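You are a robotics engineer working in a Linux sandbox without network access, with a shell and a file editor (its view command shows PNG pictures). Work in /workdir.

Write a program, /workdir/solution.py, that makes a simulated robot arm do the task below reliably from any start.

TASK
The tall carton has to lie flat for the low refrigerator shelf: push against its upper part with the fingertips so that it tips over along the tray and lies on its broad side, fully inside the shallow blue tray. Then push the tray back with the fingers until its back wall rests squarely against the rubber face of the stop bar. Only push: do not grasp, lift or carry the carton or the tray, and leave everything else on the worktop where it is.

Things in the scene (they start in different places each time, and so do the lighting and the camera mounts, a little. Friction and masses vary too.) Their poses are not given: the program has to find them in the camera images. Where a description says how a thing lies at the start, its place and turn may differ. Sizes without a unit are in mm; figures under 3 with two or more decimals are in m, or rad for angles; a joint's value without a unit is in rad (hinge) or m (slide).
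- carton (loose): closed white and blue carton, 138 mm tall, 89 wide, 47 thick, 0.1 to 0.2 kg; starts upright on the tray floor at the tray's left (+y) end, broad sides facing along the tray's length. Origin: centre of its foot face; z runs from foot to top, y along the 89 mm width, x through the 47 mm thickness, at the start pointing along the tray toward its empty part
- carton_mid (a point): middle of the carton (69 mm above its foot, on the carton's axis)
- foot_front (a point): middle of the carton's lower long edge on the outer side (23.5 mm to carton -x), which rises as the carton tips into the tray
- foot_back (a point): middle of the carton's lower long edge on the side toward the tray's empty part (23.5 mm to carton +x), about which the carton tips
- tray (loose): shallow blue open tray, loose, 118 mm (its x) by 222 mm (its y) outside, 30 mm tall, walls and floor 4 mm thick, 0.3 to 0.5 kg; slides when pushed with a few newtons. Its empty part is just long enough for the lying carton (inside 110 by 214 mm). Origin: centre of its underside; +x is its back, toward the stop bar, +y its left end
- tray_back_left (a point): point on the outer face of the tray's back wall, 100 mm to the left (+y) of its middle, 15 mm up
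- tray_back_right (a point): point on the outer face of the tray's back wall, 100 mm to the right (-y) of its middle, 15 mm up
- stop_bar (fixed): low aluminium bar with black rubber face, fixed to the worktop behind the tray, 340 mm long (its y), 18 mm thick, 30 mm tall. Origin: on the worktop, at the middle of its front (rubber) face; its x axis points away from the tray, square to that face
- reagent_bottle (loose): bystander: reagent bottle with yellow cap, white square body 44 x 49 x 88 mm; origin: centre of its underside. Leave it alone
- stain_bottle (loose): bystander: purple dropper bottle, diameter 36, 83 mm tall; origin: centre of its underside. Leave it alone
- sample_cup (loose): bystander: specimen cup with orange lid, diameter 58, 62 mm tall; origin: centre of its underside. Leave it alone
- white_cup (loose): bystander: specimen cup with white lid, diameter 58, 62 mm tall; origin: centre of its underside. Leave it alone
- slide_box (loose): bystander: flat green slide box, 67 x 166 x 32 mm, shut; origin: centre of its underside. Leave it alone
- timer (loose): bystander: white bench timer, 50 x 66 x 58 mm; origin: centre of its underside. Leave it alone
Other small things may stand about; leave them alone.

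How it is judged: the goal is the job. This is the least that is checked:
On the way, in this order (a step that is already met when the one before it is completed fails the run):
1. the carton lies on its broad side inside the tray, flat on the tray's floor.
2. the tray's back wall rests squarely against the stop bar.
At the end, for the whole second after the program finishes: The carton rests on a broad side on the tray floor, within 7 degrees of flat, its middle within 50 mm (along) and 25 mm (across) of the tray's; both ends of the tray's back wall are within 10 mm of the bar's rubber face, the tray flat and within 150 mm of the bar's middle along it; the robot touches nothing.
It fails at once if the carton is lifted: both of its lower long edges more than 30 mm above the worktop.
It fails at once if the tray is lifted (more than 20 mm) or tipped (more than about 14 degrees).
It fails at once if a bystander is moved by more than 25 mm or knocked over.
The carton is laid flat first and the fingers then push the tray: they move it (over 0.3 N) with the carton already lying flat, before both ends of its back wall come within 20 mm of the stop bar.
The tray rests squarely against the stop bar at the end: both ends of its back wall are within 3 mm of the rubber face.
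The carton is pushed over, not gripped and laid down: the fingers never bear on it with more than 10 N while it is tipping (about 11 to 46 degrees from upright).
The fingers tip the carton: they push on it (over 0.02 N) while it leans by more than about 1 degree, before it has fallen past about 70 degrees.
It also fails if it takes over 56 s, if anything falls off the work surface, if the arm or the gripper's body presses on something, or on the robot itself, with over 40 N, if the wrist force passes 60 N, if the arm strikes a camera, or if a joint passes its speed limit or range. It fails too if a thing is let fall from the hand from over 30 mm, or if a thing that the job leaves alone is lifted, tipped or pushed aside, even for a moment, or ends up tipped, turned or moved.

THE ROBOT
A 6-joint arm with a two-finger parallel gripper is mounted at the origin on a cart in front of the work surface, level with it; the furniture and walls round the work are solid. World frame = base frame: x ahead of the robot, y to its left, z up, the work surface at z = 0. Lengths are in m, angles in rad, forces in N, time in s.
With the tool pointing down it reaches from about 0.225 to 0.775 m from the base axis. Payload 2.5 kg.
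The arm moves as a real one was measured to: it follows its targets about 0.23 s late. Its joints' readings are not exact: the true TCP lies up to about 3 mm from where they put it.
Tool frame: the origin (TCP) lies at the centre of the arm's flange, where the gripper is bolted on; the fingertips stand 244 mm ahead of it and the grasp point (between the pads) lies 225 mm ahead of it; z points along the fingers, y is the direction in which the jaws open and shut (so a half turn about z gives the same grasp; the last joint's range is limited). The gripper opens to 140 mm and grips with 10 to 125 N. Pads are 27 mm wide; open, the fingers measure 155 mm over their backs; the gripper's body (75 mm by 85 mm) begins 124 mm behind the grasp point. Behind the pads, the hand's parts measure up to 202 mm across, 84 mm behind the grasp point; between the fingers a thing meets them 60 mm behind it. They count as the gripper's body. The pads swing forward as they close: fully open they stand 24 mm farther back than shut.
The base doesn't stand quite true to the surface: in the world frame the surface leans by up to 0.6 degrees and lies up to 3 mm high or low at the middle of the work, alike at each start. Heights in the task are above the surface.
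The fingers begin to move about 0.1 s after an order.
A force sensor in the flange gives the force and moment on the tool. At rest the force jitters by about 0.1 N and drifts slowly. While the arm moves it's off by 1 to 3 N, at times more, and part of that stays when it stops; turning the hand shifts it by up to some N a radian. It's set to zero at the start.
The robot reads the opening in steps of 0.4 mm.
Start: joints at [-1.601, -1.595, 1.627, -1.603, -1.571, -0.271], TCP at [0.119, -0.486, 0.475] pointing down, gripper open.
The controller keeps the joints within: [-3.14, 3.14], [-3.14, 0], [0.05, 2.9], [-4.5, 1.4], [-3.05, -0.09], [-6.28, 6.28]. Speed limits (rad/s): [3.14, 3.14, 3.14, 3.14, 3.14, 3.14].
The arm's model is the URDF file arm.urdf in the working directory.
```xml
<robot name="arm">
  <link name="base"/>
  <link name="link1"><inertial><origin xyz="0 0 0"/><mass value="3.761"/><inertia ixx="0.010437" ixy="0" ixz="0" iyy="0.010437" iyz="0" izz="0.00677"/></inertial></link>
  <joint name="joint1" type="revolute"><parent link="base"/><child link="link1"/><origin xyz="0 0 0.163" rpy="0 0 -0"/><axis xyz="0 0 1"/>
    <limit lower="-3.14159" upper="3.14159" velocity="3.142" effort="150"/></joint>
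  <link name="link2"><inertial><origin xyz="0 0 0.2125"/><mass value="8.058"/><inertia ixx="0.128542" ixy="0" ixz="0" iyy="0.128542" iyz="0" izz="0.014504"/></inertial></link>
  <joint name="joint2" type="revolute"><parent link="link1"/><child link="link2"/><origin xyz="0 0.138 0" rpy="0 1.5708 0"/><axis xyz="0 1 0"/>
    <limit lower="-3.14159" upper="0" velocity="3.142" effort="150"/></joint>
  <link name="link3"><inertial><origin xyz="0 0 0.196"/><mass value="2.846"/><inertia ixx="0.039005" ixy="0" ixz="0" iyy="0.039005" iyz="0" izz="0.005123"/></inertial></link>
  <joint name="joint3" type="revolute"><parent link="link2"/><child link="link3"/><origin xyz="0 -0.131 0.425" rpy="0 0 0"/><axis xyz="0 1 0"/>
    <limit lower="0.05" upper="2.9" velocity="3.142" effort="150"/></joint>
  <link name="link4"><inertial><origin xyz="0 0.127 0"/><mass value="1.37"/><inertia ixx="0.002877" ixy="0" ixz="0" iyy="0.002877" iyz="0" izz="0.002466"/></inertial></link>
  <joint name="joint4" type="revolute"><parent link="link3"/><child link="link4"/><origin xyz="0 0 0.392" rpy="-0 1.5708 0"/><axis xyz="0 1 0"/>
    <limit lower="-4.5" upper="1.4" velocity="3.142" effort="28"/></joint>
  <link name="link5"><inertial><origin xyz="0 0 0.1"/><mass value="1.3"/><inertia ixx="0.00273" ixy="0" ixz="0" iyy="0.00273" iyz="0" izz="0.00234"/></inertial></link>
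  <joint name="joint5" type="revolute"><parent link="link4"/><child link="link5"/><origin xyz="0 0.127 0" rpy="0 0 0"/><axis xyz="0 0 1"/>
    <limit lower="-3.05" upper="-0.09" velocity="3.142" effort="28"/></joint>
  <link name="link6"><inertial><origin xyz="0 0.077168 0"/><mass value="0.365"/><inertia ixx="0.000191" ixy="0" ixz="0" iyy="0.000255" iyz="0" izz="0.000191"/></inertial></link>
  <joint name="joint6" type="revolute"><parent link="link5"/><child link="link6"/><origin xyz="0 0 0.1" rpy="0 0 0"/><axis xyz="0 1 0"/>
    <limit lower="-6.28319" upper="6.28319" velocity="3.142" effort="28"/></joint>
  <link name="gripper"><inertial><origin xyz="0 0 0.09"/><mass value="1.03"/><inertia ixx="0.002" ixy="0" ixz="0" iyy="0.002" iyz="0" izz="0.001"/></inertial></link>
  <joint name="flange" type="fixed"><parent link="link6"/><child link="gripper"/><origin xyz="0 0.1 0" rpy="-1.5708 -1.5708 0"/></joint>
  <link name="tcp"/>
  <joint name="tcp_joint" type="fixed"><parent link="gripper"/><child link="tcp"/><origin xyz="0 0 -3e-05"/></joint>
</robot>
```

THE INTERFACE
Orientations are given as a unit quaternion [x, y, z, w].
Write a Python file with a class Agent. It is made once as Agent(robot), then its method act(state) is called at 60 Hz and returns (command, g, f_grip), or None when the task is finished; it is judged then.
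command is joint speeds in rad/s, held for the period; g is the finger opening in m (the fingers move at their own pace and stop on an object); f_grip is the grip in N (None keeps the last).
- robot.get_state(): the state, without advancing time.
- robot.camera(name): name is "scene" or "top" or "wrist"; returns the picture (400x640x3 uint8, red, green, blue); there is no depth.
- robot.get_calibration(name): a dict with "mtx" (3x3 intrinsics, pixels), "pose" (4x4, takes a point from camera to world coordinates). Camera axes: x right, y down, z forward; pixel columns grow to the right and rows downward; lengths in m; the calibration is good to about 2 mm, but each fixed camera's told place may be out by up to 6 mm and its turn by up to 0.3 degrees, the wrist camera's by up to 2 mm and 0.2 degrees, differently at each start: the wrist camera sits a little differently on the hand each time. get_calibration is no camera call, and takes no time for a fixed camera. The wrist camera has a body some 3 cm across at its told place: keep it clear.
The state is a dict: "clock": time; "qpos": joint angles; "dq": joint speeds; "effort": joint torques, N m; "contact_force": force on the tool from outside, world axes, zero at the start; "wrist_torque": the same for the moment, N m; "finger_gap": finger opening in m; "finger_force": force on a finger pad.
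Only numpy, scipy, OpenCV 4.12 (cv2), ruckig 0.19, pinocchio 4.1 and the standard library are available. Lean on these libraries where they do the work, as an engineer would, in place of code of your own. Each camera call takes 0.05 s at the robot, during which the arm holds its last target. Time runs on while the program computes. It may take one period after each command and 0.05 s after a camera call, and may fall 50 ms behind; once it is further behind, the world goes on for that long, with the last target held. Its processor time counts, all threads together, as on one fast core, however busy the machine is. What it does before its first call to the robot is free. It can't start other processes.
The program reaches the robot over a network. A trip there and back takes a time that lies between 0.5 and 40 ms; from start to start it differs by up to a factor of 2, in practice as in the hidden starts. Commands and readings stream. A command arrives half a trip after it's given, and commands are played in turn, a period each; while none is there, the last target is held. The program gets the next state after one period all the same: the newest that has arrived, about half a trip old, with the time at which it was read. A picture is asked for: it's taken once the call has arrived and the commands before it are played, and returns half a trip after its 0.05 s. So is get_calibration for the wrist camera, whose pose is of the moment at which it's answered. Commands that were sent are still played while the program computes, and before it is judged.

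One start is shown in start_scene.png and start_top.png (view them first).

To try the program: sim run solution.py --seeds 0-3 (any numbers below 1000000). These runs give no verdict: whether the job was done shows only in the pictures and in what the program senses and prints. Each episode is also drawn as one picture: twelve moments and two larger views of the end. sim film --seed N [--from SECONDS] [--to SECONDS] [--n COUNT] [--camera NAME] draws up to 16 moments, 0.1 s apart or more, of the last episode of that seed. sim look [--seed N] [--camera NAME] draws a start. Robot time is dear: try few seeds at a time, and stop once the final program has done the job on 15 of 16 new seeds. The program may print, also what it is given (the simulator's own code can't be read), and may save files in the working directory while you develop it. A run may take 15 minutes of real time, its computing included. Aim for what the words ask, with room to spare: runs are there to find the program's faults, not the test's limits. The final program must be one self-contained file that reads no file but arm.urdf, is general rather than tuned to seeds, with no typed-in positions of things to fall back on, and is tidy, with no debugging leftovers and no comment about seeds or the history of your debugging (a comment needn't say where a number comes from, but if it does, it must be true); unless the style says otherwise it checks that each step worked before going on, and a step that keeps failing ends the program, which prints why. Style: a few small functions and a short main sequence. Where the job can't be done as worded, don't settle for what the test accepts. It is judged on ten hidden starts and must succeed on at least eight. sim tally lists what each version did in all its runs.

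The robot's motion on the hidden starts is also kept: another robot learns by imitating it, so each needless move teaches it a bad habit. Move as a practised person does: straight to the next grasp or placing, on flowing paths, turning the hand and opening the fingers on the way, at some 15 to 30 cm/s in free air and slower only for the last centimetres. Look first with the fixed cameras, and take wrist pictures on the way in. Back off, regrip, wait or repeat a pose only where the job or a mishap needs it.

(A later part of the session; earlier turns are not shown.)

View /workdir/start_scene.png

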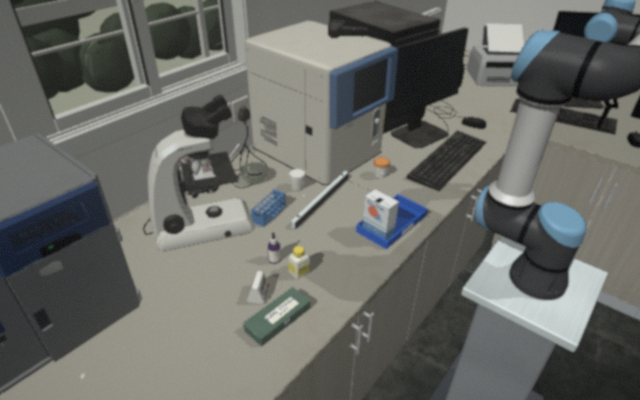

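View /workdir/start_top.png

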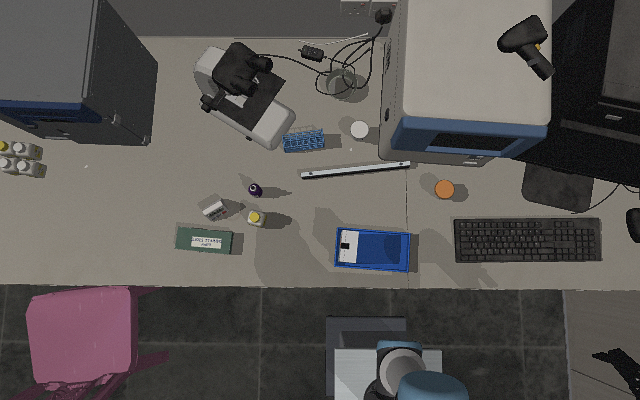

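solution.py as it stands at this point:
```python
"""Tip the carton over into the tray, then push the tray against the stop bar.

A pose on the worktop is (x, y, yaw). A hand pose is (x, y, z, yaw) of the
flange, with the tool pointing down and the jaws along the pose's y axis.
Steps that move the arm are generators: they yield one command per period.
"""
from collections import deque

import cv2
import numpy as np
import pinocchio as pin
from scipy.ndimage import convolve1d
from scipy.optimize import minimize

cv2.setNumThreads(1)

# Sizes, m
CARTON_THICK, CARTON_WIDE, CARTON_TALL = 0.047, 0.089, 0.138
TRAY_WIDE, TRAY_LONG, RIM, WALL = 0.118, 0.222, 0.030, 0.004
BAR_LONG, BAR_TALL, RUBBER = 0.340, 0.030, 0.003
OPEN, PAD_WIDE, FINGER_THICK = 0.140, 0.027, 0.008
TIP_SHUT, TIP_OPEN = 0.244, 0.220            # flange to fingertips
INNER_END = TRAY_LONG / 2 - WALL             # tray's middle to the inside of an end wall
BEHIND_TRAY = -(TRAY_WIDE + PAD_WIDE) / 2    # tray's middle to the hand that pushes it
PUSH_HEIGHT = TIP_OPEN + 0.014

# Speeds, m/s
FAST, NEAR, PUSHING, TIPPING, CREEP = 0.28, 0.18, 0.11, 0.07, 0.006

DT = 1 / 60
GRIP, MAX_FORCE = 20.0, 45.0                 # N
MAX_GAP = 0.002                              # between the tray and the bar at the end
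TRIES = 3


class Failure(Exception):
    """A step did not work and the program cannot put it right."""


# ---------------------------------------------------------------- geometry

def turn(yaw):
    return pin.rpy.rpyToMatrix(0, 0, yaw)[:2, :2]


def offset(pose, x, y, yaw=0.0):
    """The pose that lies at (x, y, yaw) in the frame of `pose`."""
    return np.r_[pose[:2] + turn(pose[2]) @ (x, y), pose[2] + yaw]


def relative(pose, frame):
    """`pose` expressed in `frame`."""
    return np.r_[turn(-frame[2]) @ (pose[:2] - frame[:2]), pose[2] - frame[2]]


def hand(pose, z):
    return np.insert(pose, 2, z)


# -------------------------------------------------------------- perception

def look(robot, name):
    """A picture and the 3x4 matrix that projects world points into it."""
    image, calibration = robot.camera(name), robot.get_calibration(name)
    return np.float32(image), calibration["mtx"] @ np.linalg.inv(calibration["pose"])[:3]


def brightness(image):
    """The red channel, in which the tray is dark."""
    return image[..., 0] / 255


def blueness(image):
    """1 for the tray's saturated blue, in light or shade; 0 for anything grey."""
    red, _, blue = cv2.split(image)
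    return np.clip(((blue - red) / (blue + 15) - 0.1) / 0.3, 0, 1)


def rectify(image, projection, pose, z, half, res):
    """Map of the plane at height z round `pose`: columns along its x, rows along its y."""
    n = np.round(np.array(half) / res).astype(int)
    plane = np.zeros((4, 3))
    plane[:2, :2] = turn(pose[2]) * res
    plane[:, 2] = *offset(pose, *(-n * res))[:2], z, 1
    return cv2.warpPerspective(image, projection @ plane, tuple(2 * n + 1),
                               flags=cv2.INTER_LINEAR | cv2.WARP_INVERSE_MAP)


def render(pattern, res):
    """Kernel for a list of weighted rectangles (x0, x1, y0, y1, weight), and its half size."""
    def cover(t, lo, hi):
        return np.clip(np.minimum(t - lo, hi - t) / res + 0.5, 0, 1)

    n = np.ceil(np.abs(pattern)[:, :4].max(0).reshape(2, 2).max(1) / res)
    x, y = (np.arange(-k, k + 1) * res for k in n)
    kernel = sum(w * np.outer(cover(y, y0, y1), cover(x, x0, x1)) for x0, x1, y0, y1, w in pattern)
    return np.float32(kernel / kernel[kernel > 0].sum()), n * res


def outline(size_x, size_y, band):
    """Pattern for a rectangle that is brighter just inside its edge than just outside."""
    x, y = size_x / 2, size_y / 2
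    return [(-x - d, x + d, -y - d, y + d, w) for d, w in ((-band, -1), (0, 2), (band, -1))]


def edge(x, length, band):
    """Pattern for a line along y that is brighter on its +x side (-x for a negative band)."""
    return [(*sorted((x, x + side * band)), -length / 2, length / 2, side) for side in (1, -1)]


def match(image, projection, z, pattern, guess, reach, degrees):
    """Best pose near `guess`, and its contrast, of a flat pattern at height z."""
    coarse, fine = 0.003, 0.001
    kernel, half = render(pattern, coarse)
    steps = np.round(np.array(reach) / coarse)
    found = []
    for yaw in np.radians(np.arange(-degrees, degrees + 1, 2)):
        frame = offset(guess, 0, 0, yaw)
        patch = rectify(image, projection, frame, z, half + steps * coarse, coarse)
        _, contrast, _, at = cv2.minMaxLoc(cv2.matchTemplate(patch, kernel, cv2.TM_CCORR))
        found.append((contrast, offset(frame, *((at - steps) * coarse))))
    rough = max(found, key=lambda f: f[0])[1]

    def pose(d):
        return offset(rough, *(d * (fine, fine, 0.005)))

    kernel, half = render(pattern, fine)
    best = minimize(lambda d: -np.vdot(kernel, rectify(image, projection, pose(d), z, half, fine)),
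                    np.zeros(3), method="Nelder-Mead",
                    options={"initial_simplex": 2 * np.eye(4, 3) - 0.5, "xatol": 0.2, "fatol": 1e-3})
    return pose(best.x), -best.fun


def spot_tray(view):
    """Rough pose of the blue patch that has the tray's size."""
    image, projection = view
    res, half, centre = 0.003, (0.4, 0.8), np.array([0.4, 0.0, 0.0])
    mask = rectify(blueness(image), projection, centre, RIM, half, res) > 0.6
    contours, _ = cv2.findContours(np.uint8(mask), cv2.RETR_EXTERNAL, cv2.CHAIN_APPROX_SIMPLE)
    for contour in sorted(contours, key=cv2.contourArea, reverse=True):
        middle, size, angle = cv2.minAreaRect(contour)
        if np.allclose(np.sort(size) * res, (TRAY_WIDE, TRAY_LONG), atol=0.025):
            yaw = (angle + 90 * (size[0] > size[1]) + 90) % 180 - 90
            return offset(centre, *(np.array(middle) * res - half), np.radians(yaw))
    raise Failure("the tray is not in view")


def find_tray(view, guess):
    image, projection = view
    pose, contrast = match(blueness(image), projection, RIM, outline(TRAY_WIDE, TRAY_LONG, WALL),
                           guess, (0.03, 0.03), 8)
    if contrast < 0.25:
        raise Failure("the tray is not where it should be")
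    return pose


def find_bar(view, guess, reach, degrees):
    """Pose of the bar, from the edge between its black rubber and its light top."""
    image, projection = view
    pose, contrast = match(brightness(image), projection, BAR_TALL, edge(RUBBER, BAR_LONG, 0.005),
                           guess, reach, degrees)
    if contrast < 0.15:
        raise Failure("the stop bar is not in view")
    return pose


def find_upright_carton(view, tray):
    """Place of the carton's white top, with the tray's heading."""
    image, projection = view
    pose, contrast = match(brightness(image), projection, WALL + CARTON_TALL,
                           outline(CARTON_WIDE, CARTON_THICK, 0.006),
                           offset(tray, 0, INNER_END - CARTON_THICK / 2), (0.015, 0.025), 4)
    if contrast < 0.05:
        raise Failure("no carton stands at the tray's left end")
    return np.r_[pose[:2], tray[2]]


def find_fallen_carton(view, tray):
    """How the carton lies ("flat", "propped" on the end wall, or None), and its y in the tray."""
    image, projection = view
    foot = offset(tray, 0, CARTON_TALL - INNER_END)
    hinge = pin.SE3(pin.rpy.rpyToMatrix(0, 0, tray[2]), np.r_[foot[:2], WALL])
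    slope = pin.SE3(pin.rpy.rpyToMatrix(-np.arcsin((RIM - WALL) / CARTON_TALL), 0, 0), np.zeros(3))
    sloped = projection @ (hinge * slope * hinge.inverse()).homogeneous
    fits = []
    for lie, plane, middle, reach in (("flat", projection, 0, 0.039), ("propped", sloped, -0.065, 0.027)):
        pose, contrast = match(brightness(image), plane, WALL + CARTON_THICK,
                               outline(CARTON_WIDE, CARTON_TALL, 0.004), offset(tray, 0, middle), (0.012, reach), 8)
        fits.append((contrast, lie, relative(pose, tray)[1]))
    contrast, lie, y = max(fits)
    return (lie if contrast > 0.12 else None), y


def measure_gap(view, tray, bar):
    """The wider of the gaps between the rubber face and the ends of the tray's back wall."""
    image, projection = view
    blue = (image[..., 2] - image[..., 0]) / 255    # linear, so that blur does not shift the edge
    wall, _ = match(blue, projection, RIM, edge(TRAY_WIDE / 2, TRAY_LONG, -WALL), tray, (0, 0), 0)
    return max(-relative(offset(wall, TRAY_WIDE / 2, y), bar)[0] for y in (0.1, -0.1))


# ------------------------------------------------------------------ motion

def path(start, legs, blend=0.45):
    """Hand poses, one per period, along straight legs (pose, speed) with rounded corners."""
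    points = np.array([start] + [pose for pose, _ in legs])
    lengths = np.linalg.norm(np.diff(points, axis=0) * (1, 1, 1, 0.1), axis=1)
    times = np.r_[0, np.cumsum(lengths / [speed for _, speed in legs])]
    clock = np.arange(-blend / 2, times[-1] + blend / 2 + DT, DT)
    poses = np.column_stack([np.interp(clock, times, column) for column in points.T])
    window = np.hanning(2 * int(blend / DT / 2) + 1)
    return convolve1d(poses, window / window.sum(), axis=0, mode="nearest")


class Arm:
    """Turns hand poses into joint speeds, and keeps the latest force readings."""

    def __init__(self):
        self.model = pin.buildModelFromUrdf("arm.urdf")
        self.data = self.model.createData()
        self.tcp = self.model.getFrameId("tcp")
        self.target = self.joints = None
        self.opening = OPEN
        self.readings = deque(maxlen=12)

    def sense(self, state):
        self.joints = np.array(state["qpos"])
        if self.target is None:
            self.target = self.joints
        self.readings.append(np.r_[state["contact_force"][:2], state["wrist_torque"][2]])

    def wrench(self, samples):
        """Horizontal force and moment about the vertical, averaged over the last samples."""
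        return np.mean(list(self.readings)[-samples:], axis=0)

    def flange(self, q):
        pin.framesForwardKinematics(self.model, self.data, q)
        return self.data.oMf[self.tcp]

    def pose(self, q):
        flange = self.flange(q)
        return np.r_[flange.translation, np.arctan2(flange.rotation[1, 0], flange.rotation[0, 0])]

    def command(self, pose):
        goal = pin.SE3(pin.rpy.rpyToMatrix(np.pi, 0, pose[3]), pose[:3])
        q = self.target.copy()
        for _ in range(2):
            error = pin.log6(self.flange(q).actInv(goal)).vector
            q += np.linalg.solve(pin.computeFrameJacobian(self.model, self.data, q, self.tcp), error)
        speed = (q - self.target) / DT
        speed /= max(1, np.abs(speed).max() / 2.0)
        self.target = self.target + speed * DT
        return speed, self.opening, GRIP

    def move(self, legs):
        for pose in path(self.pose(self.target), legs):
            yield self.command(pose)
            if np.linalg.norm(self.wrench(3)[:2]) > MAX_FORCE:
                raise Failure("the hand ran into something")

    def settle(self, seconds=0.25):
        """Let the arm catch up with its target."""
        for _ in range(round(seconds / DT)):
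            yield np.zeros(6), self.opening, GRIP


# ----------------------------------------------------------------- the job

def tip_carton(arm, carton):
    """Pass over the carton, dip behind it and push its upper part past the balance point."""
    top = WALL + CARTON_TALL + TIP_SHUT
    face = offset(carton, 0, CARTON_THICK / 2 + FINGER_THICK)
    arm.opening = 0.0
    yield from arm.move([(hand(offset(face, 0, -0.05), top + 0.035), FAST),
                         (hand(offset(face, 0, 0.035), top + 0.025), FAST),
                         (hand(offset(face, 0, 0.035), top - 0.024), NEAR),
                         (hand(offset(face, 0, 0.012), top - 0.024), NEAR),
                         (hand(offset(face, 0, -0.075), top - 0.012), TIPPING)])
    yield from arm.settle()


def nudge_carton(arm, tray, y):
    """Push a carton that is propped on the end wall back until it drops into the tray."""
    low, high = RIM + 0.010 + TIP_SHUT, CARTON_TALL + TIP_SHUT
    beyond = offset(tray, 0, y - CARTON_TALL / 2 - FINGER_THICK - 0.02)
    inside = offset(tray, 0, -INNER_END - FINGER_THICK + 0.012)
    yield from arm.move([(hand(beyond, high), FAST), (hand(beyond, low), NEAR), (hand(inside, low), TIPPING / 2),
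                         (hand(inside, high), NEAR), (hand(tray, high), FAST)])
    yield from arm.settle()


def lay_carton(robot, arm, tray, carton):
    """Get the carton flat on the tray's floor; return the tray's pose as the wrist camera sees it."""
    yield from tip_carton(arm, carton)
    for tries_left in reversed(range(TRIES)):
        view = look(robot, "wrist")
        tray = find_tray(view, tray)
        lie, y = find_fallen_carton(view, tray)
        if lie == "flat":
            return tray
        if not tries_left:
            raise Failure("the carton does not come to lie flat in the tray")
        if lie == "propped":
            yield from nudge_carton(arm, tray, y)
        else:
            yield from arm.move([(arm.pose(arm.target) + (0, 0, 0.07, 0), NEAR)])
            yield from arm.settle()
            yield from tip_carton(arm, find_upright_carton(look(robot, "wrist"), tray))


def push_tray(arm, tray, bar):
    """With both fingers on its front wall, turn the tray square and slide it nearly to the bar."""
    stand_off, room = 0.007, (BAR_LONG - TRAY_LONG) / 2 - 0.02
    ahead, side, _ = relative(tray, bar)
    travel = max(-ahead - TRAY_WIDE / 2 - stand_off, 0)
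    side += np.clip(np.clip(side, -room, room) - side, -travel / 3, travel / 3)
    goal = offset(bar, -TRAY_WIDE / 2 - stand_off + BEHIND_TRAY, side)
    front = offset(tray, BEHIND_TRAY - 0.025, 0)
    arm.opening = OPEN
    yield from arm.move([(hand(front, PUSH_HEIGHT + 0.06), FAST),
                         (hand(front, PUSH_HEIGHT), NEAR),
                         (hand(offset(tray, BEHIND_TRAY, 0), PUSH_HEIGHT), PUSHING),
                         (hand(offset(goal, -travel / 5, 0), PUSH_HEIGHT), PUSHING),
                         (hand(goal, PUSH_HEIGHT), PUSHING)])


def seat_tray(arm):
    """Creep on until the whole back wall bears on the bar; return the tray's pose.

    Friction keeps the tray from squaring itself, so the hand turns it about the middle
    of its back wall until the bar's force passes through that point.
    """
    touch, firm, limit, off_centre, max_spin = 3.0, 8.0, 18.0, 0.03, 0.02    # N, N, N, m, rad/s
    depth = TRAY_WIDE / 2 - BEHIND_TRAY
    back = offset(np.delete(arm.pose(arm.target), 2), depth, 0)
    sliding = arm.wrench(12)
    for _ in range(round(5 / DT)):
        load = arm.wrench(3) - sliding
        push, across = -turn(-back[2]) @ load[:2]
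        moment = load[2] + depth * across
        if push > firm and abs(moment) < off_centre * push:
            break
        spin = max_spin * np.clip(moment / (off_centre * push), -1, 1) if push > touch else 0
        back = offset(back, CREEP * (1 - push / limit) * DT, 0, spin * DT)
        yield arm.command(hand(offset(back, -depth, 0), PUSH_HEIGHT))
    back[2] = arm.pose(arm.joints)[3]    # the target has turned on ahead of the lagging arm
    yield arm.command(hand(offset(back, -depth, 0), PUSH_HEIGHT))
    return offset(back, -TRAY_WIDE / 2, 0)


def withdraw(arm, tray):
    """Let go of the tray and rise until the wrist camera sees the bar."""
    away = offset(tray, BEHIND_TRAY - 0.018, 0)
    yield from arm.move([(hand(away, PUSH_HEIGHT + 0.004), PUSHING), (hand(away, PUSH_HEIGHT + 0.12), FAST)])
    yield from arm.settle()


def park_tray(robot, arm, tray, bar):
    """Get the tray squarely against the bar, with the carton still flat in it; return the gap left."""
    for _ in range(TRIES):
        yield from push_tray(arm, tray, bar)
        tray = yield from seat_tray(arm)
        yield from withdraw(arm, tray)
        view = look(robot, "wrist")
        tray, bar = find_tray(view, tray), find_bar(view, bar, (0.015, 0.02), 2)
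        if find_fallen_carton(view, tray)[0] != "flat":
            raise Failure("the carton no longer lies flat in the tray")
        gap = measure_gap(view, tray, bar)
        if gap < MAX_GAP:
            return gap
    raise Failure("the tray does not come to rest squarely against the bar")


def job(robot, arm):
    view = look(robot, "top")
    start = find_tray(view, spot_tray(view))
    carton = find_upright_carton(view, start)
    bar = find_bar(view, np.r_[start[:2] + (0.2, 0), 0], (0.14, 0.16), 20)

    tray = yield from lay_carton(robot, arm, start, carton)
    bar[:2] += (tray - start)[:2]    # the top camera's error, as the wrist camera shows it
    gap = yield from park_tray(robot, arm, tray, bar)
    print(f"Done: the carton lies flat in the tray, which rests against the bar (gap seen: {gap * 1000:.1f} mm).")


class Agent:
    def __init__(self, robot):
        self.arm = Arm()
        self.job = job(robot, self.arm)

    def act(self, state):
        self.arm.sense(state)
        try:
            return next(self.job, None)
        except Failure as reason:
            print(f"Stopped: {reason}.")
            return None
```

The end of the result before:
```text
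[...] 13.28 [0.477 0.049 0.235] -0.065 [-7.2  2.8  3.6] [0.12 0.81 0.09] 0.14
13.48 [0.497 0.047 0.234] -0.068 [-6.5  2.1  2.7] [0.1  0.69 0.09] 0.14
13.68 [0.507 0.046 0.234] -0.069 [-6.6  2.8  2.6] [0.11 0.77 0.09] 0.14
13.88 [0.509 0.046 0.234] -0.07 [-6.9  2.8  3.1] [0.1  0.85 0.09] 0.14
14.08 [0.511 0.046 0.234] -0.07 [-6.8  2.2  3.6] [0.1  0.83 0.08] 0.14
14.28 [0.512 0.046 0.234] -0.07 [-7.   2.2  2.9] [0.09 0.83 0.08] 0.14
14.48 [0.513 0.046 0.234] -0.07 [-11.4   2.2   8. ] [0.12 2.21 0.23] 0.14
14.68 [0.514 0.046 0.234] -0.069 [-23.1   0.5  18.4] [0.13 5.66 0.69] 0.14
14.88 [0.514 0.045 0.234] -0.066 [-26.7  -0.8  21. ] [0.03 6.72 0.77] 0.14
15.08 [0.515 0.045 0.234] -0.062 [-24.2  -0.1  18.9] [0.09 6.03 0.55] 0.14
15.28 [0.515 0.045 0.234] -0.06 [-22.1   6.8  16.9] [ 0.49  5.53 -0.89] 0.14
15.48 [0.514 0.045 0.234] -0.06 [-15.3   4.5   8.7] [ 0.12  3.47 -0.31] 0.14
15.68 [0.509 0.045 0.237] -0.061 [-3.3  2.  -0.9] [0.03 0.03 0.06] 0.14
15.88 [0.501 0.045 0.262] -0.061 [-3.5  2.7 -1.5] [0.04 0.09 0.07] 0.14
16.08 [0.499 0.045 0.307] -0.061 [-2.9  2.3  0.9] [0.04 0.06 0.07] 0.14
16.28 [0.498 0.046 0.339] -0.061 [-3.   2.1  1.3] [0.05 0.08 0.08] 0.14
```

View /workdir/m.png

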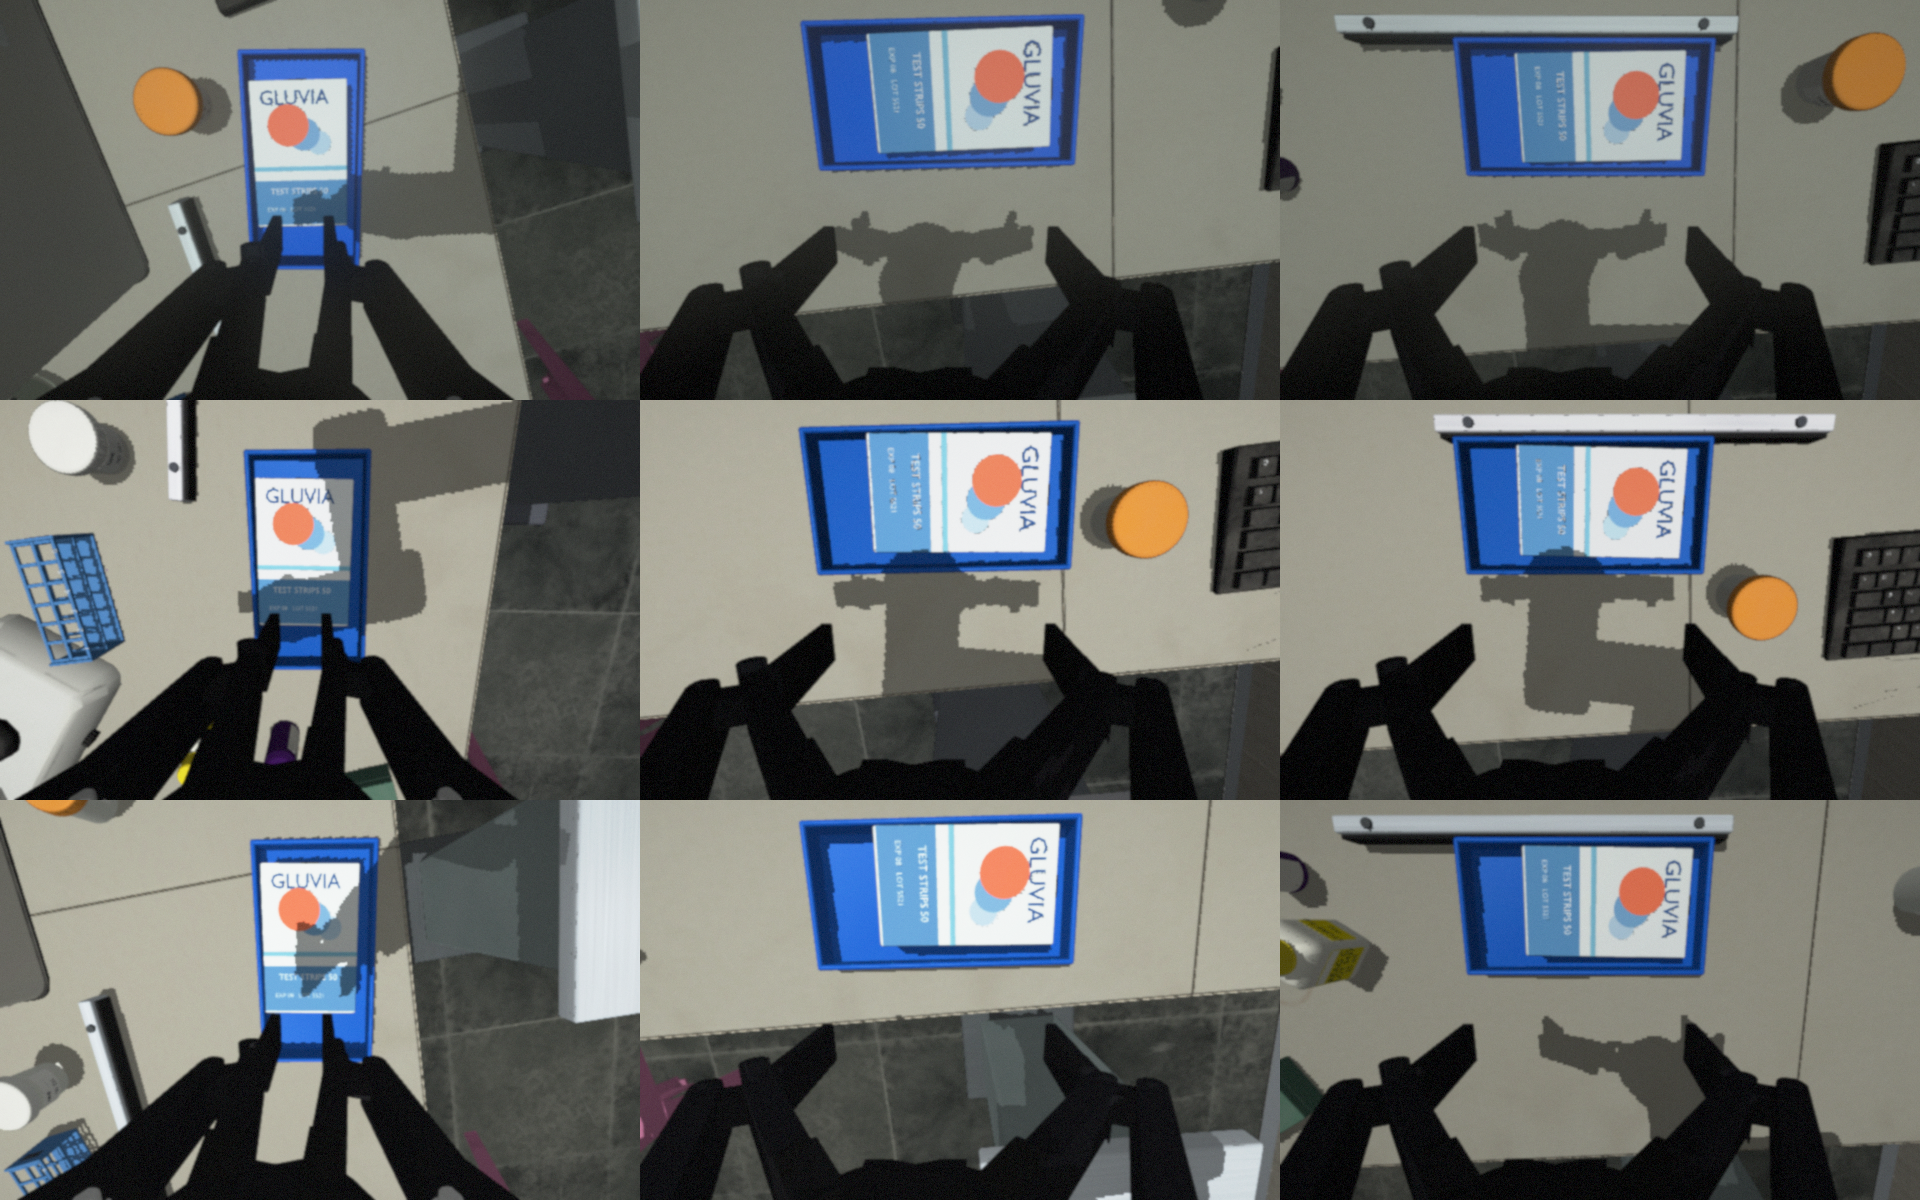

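```bash
cd /workdir; sim run dbg.py --seeds 442,380,331,465,379 | grep -v -e '^    tray' -e '^    bar' -e drawn
cat dbg.py > tA.py; cat >> tA.py <<'E'

_tip=tip_carton; _n=[0]
def tip_carton(arm, carton):
    _n[0]+=1
    def behind(clear, h): return hand(offset(carton, 0, (CARTON_THICK + PAD_WIDE) / 2 + clear, ACROSS), h, NARROW)
    if _n[0]==1:
        yield from arm.move([(behind(-0.07, .177), FAST), (behind(0.035, .167), FAST), (behind(0.035, .118), NEAR), (behind(-0.015, .12), SLOW)], settle=0.25)
    else:
        yield from arm.move([(behind(-0.07, .177), FAST), (behind(0.035, .167), FAST), (behind(0.035, .118), NEAR),(behind(0.025, .038), NEAR),(behind(-0.052, .038), .04),(behind(0.01, .038), .1),(behind(0.01, .18), NEAR)])
        yield from _tip(arm, offset(carton,0,-.052))
E
sim run tA.py --seeds 6-6 | grep -v -e '^    bar'
```

```text
seed 442: ran (14.46 s, 0.12 s of it while the program computed)
  peaks (forces smoothed over 0.04 s; joint_speed as a share of its limit): {'wrist_N': 25.46, 'joint_speed': 0.47}
  printed:
    upright [-0.0021  0.0721  0.039 ] 0.2594771087169647
    fallen [(0.433, 'flat', -0.0195), (0.332, 'propped', -0.0768)]
    side 0.014407943518737525 from [-0.203   0.0144  0.7278] slide to None
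    seated [-0.0591  0.0138  0.0108] 1.8333333333333333
    fallen [(0.429, 'flat', -0.0196), (0.216, 'propped', -0.0762)]
    GAPS [0.14, 0.15] [-0.0598  0.0165 -0.001 ]
    Done: the carton lies flat and the tray rests against the bar, 17 mm from its middle (gap seen: 0.2 mm).
    saved 1cef9
seed 380: ran (17.42 s, 0.13 s of it while the program computed)
  peaks (forces smoothed over 0.04 s; joint_speed as a share of its limit): {'wrist_N': 30.75, 'joint_speed': 0.46}
  printed:
    upright [0.0033 0.0743 0.0269] 0.2211253046989441
    fallen [(0.346, 'flat', -0.0178), (0.219, 'propped', -0.0719)]
    side -0.03900000000000001 from [-0.1597 -0.1848 -0.6819] slide to [0.5182 0.1175 0.1037]
    seated [-0.0588 -0.0395  0.0082] 1.8666666666666667
    fallen [(0.393, 'flat', -0.0183), (0.155, 'propped', -0.075)]
    GAPS [0.03, 0.28] [-0.0597 -0.0418  0.0028]
    Done: the carton lies flat and the tray rests against the bar, -42 mm from its middle (gap seen: 0.3 mm).
    saved a752b
seed 331: ran (13.47 s, 0.17 s of it while the program computed)
  peaks (forces smoothed over 0.04 s; joint_speed as a share of its limit): {'wrist_N': 27.59, 'joint_speed': 0.44}
  printed:
    upright [-0.0042  0.0753 -0.0325] 0.44682544469833374
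    fallen [(0.378, 'flat', -0.0159), (0.244, 'propped', -0.0742)]
    side 0.053000000000000005 from [-0.1456  0.1108 -0.0429] slide to None
    seated [-0.0597  0.0649  0.0139] 1.8833333333333333
    fallen [(0.379, 'flat', -0.0166), (0.128, 'propped', -0.0732)]
    GAPS [0.33, 0.33] [-0.061   0.0659 -0.0057]
    Done: the carton lies flat and the tray rests against the bar, 66 mm from its middle (gap seen: 0.3 mm).
    saved b902e
seed 465: ran (18.27 s, 0.18 s of it while the program computed)
  peaks (forces smoothed over 0.04 s; joint_speed as a share of its limit): {'wrist_N': 29.22, 'joint_speed': 0.46}
  printed:
    upright [-0.0048  0.0765 -0.0221] 0.20744414627552032
    fallen [(0.313, 'flat', -0.015), (0.164, 'propped', -0.0684)]
    side 0.03900000000000001 from [-0.1632  0.1737  0.0922] slide to [ 0.5132  0.1092 -0.0161]
    seated [-0.0574  0.0387  0.0048] 1.8833333333333333
    fallen [(0.275, 'flat', -0.0155), (0.127, 'propped', -0.0715)]
    GAPS [-0.09, -0.41] [-0.0598  0.0366  0.0001]
    Done: the carton lies flat and the tray rests against the bar, 37 mm from its middle (gap seen: -0.1 mm).
    saved f1232
seed 379: ran (17.04 s, 0.19 s of it while the program computed)
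  peaks (forces smoothed over 0.04 s; joint_speed as a share of its limit): {'wrist_N': 27.12, 'joint_speed': 0.48}
  printed:
    upright [ 0.0049  0.0764 -0.0336] 0.2039366364479065
    fallen [(0.391, 'flat', -0.0126), (0.205, 'propped', -0.0644)]
    side 0.045 from [-0.2283 -0.0591 -0.0335] slide to [ 0.4448  0.0575 -0.0235]
    seated [-0.0588  0.0447  0.0059] 1.7166666666666666
    fallen [(0.344, 'flat', -0.013), (0.157, 'propped', -0.0696)]
    GAPS [0.03, 0.02] [-0.0599  0.0398  0.0029]
    Done: the carton lies flat and the tray rests against the bar, 40 mm from its middle (gap seen: 0.0 mm).
    saved 44062
5 run
seed 6: ran (21.38 s, 0.13 s of it while the program computed)
  peaks (forces smoothed over 0.04 s; joint_speed as a share of its limit): {'wrist_N': 30.97, 'joint_speed': 0.42}
  printed:
    tray [0.4582 0.1796 0.0376] 0.7263832092285156
    upright [0.0017 0.0727 0.0259] 0.24328914284706116
    tray [0.457  0.2041 0.0526] 0.4709245562553406
    fallen [(0.074, 'flat', 0.0147), (0.035, 'propped', -0.0388)]
    tray [0.4588 0.1809 0.054 ] 0.534342348575592
    fallen [(0.342, 'flat', -0.0273), (0.186, 'propped', -0.0364)]
    side 0.03900000000000001 from [-0.0973  0.0423  0.0821] slide to None
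    seated [-0.0591  0.0386  0.0064] 1.6833333333333333
    tray [ 0.4963  0.1756 -0.0241] 0.48967793583869934
    fallen [(0.409, 'flat', -0.0262), (0.185, 'propped', -0.0823)]
    GAPS [0.13, 0.06] [-0.0592  0.0353 -0.0006]
    Done: the carton lies flat and the tray rests against the bar, 35 mm from its middle (gap seen: 0.1 mm).
    saved 3d9d6
seed 6 drawn, picture: /workdir/pics/film_42_6.png
1 run
```

```bash
cd /workdir; sed 's/if _n\[0\]==1:/if False:/; s/-0.052, .038/-0.045, .038/; s/-.052))/-.045))/' tA.py > tB.py; sim run tB.py --seeds 6-6 | grep -v -e '^    bar'; for s in 465 331 379 377 327; do p=$(sim film --seed $s --camera top --n 2 | awk '{print $2}'); cp $p cmp_$s.png; done; python -c "
import cv2;print(cv2.imread('cmp_465.png').shape)"
```

View /workdir/cmp_465.png

```text
seed 6: ran (22.49 s, 0.07 s of it while the program computed)
  peaks (forces smoothed over 0.04 s; joint_speed as a share of its limit): {'wrist_N': 30.24, 'joint_speed': 0.43}
  printed:
    tray [0.4582 0.1796 0.0376] 0.7263832092285156
    upright [0.0017 0.0727 0.0259] 0.24328914284706116
    tray [0.4577 0.1865 0.0561] 0.46699008345603943
    fallen [(0.137, 'flat', -0.0284), (0.369, 'propped', -0.061)]
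    tray [0.4584 0.1828 0.0511] 0.6115261316299438
    fallen [(0.425, 'flat', -0.0218), (0.301, 'propped', -0.0806)]
    side 0.03900000000000001 from [-0.0973  0.0423  0.0792] slide to None
    seated [-0.0586  0.0386  0.0064] 1.7833333333333332
    tray [ 0.4964  0.1759 -0.0232] 0.49838998913764954
    fallen [(0.416, 'flat', -0.0207), (0.206, 'propped', -0.0768)]
    GAPS [-0.05, 0.02] [-0.059   0.0366  0.0001]
    Done: the carton lies flat and the tray rests against the bar, 37 mm from its middle (gap seen: 0.0 mm).
    saved 3d9d6
seed 6 drawn, picture: /workdir/pics/film_43_6.png
1 run
(450, 1200, 3)
```

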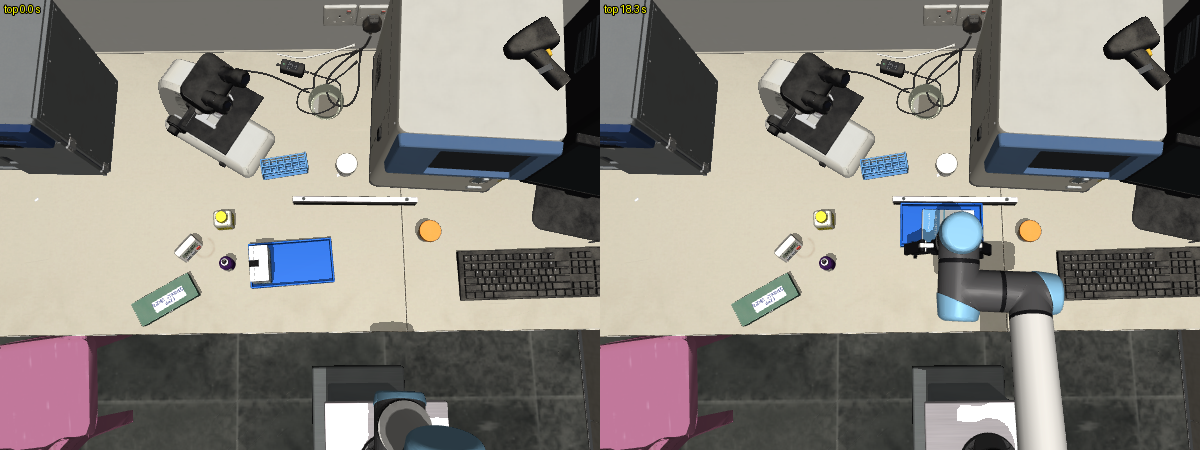

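```bash
cd /workdir; python - <<'E'
s=open('dev.py').read()
i=s.index('    fits = []\n    for lie');j=s.index('def measure_gap')
s=s[:i]+'''
    def fit(plane, middle, reach):
        pose, contrast = match(brightness(image), plane, WALL + CARTON_THICK, outline(CARTON_WIDE, CARTON_TALL, 0.004),
                               offset(tray, 0, middle), (0.012, reach), 8)
        return contrast, relative(pose, tray)[1]

    flat, y_flat = fit(projection, 0, 0.039)
    propped, y_propped = fit(sloped, -0.065, 0.027)
    if max(flat, propped) < 0.12:
        return None, None
    # The print on a flat carton fits the sloping outline in part, so that has to win clearly.
    return ("propped", y_propped) if propped > 1.3 * flat else ("flat", y_flat)


'''+s[j:]
open('dev.py','w').write(s)
E
sed '/#D$/d' dev.py > solution.py; python -m pyflakes solution.py 2>/dev/null; awk 'length>120' solution.py; sed -n 1,140p solution.py; sim run solution.py --seeds 1000-1015 | grep -v -e drawn -e printed
```

```text
"""Tip the carton over into the tray, then push the tray against the stop bar.

A pose on the worktop is (x, y, yaw). A hand pose is (x, y, yaw, fingertip height,
opening), with the tool pointing down and the jaws along the pose's y axis.
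Steps that move the arm are generators: they yield one command per period.
"""
from collections import deque
from functools import cache

import cv2
import numpy as np
import pinocchio as pin
from scipy.ndimage import convolve1d
from scipy.optimize import minimize

cv2.setNumThreads(1)

# Sizes, m
CARTON_THICK, CARTON_WIDE, CARTON_TALL = 0.047, 0.089, 0.138
TRAY_WIDE, TRAY_LONG, RIM, WALL = 0.118, 0.222, 0.030, 0.004
BAR_LONG, BAR_TALL, RUBBER = 0.340, 0.030, 0.003
PAD_WIDE, TIP_SHUT, TIP_OPEN = 0.027, 0.244, 0.220    # TIP: from the flange to the fingertips
INNER_END = TRAY_LONG / 2 - WALL                      # tray's middle to the inside of an end wall
ROOM = (BAR_LONG - TRAY_LONG) / 2                     # tray's middle to the bar's, without overhang

# Finger openings for pushing the carton, an end wall and the front wall; fingertip heights, m
NARROW, MEDIUM, OPEN = 0.030, 0.070, 0.140
LOW, HIGH = 0.014, 0.130
ACROSS = -np.pi / 2                                   # the hand's turn with its jaws across the tray

# Speeds, m/s
FAST, NEAR, PUSHING, SLOW, CREEP = 0.28, 0.18, 0.12, 0.07, 0.006
MAX_JOINT_SPEED = 2.4                                 # rad/s

DT = 1 / 60
GRIP, MAX_FORCE = 20.0, 45.0                          # N
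MAX_GAP = 0.002                                       # between the tray and the bar at the end, m
TRIES = 3


class Failure(Exception):
    """A step did not work and the program cannot put it right."""


# ---------------------------------------------------------------- geometry

def turn(yaw):
    return pin.rpy.rpyToMatrix(0, 0, yaw)[:2, :2]


def offset(pose, x, y, yaw=0.0):
    """The pose that lies at (x, y, yaw) in the frame of `pose`."""
    return np.r_[pose[:2] + turn(pose[2]) @ (x, y), pose[2] + yaw]


def relative(pose, frame):
    """`pose` expressed in `frame`."""
    return np.r_[turn(-frame[2]) @ (pose[:2] - frame[:2]), pose[2] - frame[2]]


def hand(pose, height, opening):
    return np.r_[pose, height, opening]


def at_front(tray, clear=0.0, height=LOW):
    """Hand pose with both fingers `clear` away from the tray's front wall."""
    return hand(offset(tray, -(TRAY_WIDE + PAD_WIDE) / 2 - clear, 0), height, OPEN)


def at_end(tray, way, clear=0.0, height=LOW):
    """Hand pose `clear` away from the left end wall: inside it to push left (way = 1), else outside."""
    wall = INNER_END if way > 0 else TRAY_LONG / 2
    return hand(offset(tray, 0, wall - way * (PAD_WIDE / 2 + clear), ACROSS), height, MEDIUM)


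def distances(points, tray):
    """How far each point lies outside the tray's outline."""
    beyond = np.abs((points - tray[:2]) @ turn(tray[2])) - (TRAY_WIDE / 2, TRAY_LONG / 2)
    return np.linalg.norm(np.maximum(beyond, 0), axis=1)


# ---------------------------------------------------------------- planning

def steer(tray, bar, goal, heading, curvature, skew):
    """Poses that a pushed tray can follow while it turns square to the bar.

    In the bar's frame it is pushed along `heading` until it is level with the point `goal`.
    It makes for that point, but never moves more than `skew` off the way its pushed wall faces.
    """
    pose, poses, axes = relative(tray, bar), [tray], turn(heading)
    while (rest := (goal - pose[:2]) @ axes)[0] > 1e-4:
        step = min(rest[0], 0.008)
        pose[2] -= np.clip(pose[2], -step * curvature, step * curvature)
        course = np.clip(np.arctan2(rest[1], rest[0]), pose[2] - skew, pose[2] + skew)
        pose[:2] += axes @ (step, step * np.tan(course))
        poses.append(offset(bar, *pose))
    return poses


def route_back(tray, bar, side):
    """Route to a few millimetres before the bar, as near as it gets to y = side along it."""
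    x, _, yaw = relative(tray, bar)
    goal = np.array([-TRAY_WIDE / 2 - 0.007, side])
    return steer(tray, bar, goal, 0.0, abs(yaw) / max(0.8 * (goal[0] - x), 0.01), skew=0.5)


def route_along(tray, bar, side):
    """Route along the bar to y = side; none if the push back gets near enough by itself."""
    if abs(relative(route_back(tray, bar, side)[-1], bar)[1] - side) < 0.014:
        return [tray]
    x, y, _ = relative(tray, bar)
    return steer(tray, bar, np.array([x, side]), np.sign(side - y) * np.pi / 2, curvature=5.5, skew=0.0)


def choose_side(tray, bar, obstacles):
    """The nearest place along the bar that the tray reaches with room to spare, if possible without overhang."""
    nearest = np.clip(relative(tray, bar)[1], 0.02 - ROOM, ROOM - 0.02)
    sides = sorted(nearest + 0.007 * np.arange(-20, 21), key=lambda side: abs(side - nearest))

    @cache
    def clearance(side):
        along = route_along(tray, bar, side)
        return min(distances(obstacles, pose).min(initial=1.0) for pose in along + route_back(along[-1], bar, side))

    for wanted, overhang in ((0.025, -0.01), (0.015, 0.0), (0.008, 0.0), (0.008, 0.05)):
        for side in sides:
            if abs(side) < ROOM + overhang and clearance(side) > wanted:
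                return side
    raise Failure("something stands between the tray and the bar")


# -------------------------------------------------------------- perception

def look(robot, name):
    """A picture and the 3x4 matrix that projects world points into it."""
    image, calibration = robot.camera(name), robot.get_calibration(name)
    return np.float32(image), calibration["mtx"] @ np.linalg.inv(calibration["pose"])[:3]


def brightness(image):
seed 1000: ran (17.01 s, 0.06 s of it while the program computed)
  peaks (forces smoothed over 0.04 s; joint_speed as a share of its limit): {'wrist_N': 26.85, 'joint_speed': 0.46}
    Done: the carton lies flat and the tray rests against the bar, 37 mm from its middle (gap seen: -0.1 mm).
seed 1001: ran (13.7 s, 0.11 s of it while the program computed)
  peaks (forces smoothed over 0.04 s; joint_speed as a share of its limit): {'wrist_N': 25.64, 'joint_speed': 0.45}
    Done: the carton lies flat and the tray rests against the bar, -42 mm from its middle (gap seen: 0.0 mm).
seed 1002: ran (13.07 s, 0.12 s of it while the program computed)
  peaks (forces smoothed over 0.04 s; joint_speed as a share of its limit): {'wrist_N': 32.83, 'joint_speed': 0.41}
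    Done: the carton lies flat and the tray rests against the bar, -38 mm from its middle (gap seen: 0.0 mm).
seed 1003: ran (18.44 s, 0.11 s of it while the program computed)
  peaks (forces smoothed over 0.04 s; joint_speed as a share of its limit): {'wrist_N': 26.84, 'joint_speed': 0.48}
    Done: the carton lies flat and the tray rests against the bar, 38 mm from its middle (gap seen: 0.5 mm).
seed 1004: ran (14.09 s, 0.12 s of it while the program computed)
  peaks (forces smoothed over 0.04 s; joint_speed as a share of its limit): {'wrist_N': 24.99, 'joint_speed': 0.44}
    Done: the carton lies flat and the tray rests against the bar, 41 mm from its middle (gap seen: 0.2 mm).
seed 1005: ran (17.84 s, 0.11 s of it while the program computed)
  peaks (forces smoothed over 0.04 s; joint_speed as a share of its limit): {'wrist_N': 32.89, 'joint_speed': 0.48}
    Done: the carton lies flat and the tray rests against the bar, 31 mm from its middle (gap seen: 0.1 mm).
seed 1006: ran (12.94 s, 0.12 s of it while the program computed)
  peaks (forces smoothed over 0.04 s; joint_speed as a share of its limit): {'wrist_N': 28.85, 'joint_speed': 0.43}
    Done: the carton lies flat and the tray rests against the bar, 3 mm from its middle (gap seen: -0.0 mm).
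seed 1007: ran (13.66 s, 0.1 s of it while the program computed)
  peaks (forces smoothed over 0.04 s; joint_speed as a share of its limit): {'wrist_N': 26.75, 'joint_speed': 0.42}
    Done: the carton lies flat and the tray rests against the bar, 3 mm from its middle (gap seen: 0.1 mm).
seed 1008: ran (13.72 s, 0.17 s of it while the program computed)
  peaks (forces smoothed over 0.04 s; joint_speed as a share of its limit): {'wrist_N': 27.58, 'joint_speed': 0.45}
    Done: the carton lies flat and the tray rests against the bar, -51 mm from its middle (gap seen: -0.2 mm).
seed 1009: ran (16.68 s, 0.06 s of it while the program computed)
  peaks (forces smoothed over 0.04 s; joint_speed as a share of its limit): {'wrist_N': 28.81, 'joint_speed': 0.47}
    Done: the carton lies flat and the tray rests against the bar, 41 mm from its middle (gap seen: 0.1 mm).
seed 1010: ran (17.42 s, 0.13 s of it while the program computed)
  peaks (forces smoothed over 0.04 s; joint_speed as a share of its limit): {'wrist_N': 29.06, 'joint_speed': 0.47}
    Done: the carton lies flat and the tray rests against the bar, 37 mm from its middle (gap seen: 0.1 mm).
seed 1011: ran (13.57 s, 0.11 s of it while the program computed)
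  peaks (forces smoothed over 0.04 s; joint_speed as a share of its limit): {'wrist_N': 25.48, 'joint_speed': 0.44}
    Done: the carton lies flat and the tray rests against the bar, 39 mm from its middle (gap seen: 0.2 mm).
seed 1012: ran (12.61 s, 0.05 s of it while the program computed)
  peaks (forces smoothed over 0.04 s; joint_speed as a share of its limit): {'wrist_N': 31.4, 'joint_speed': 0.44}
    Done: the carton lies flat and the tray rests against the bar, -46 mm from its middle (gap seen: 0.1 mm).
seed 1013: ran (16.29 s, 0.12 s of it while the program computed)
  peaks (forces smoothed over 0.04 s; joint_speed as a share of its limit): {'wrist_N': 27.26, 'joint_speed': 0.45}
    Done: the carton lies flat and the tray rests against the bar, -41 mm from its middle (gap seen: -0.0 mm).
seed 1014: ran (13.01 s, 0.07 s of it while the program computed)
  peaks (forces smoothed over 0.04 s; joint_speed as a share of its limit): {'wrist_N': 26.22, 'joint_speed': 0.43}
    Done: the carton lies flat and the tray rests against the bar, -39 mm from its middle (gap seen: -0.0 mm).
seed 1015: ran (13.72 s, 0.05 s of it while the program computed)
  peaks (forces smoothed over 0.04 s; joint_speed as a share of its limit): {'wrist_N': 24.54, 'joint_speed': 0.45}
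    Done: the carton lies flat and the tray rests against the bar, -44 mm from its middle (gap seen: 0.2 mm).
16 run
```

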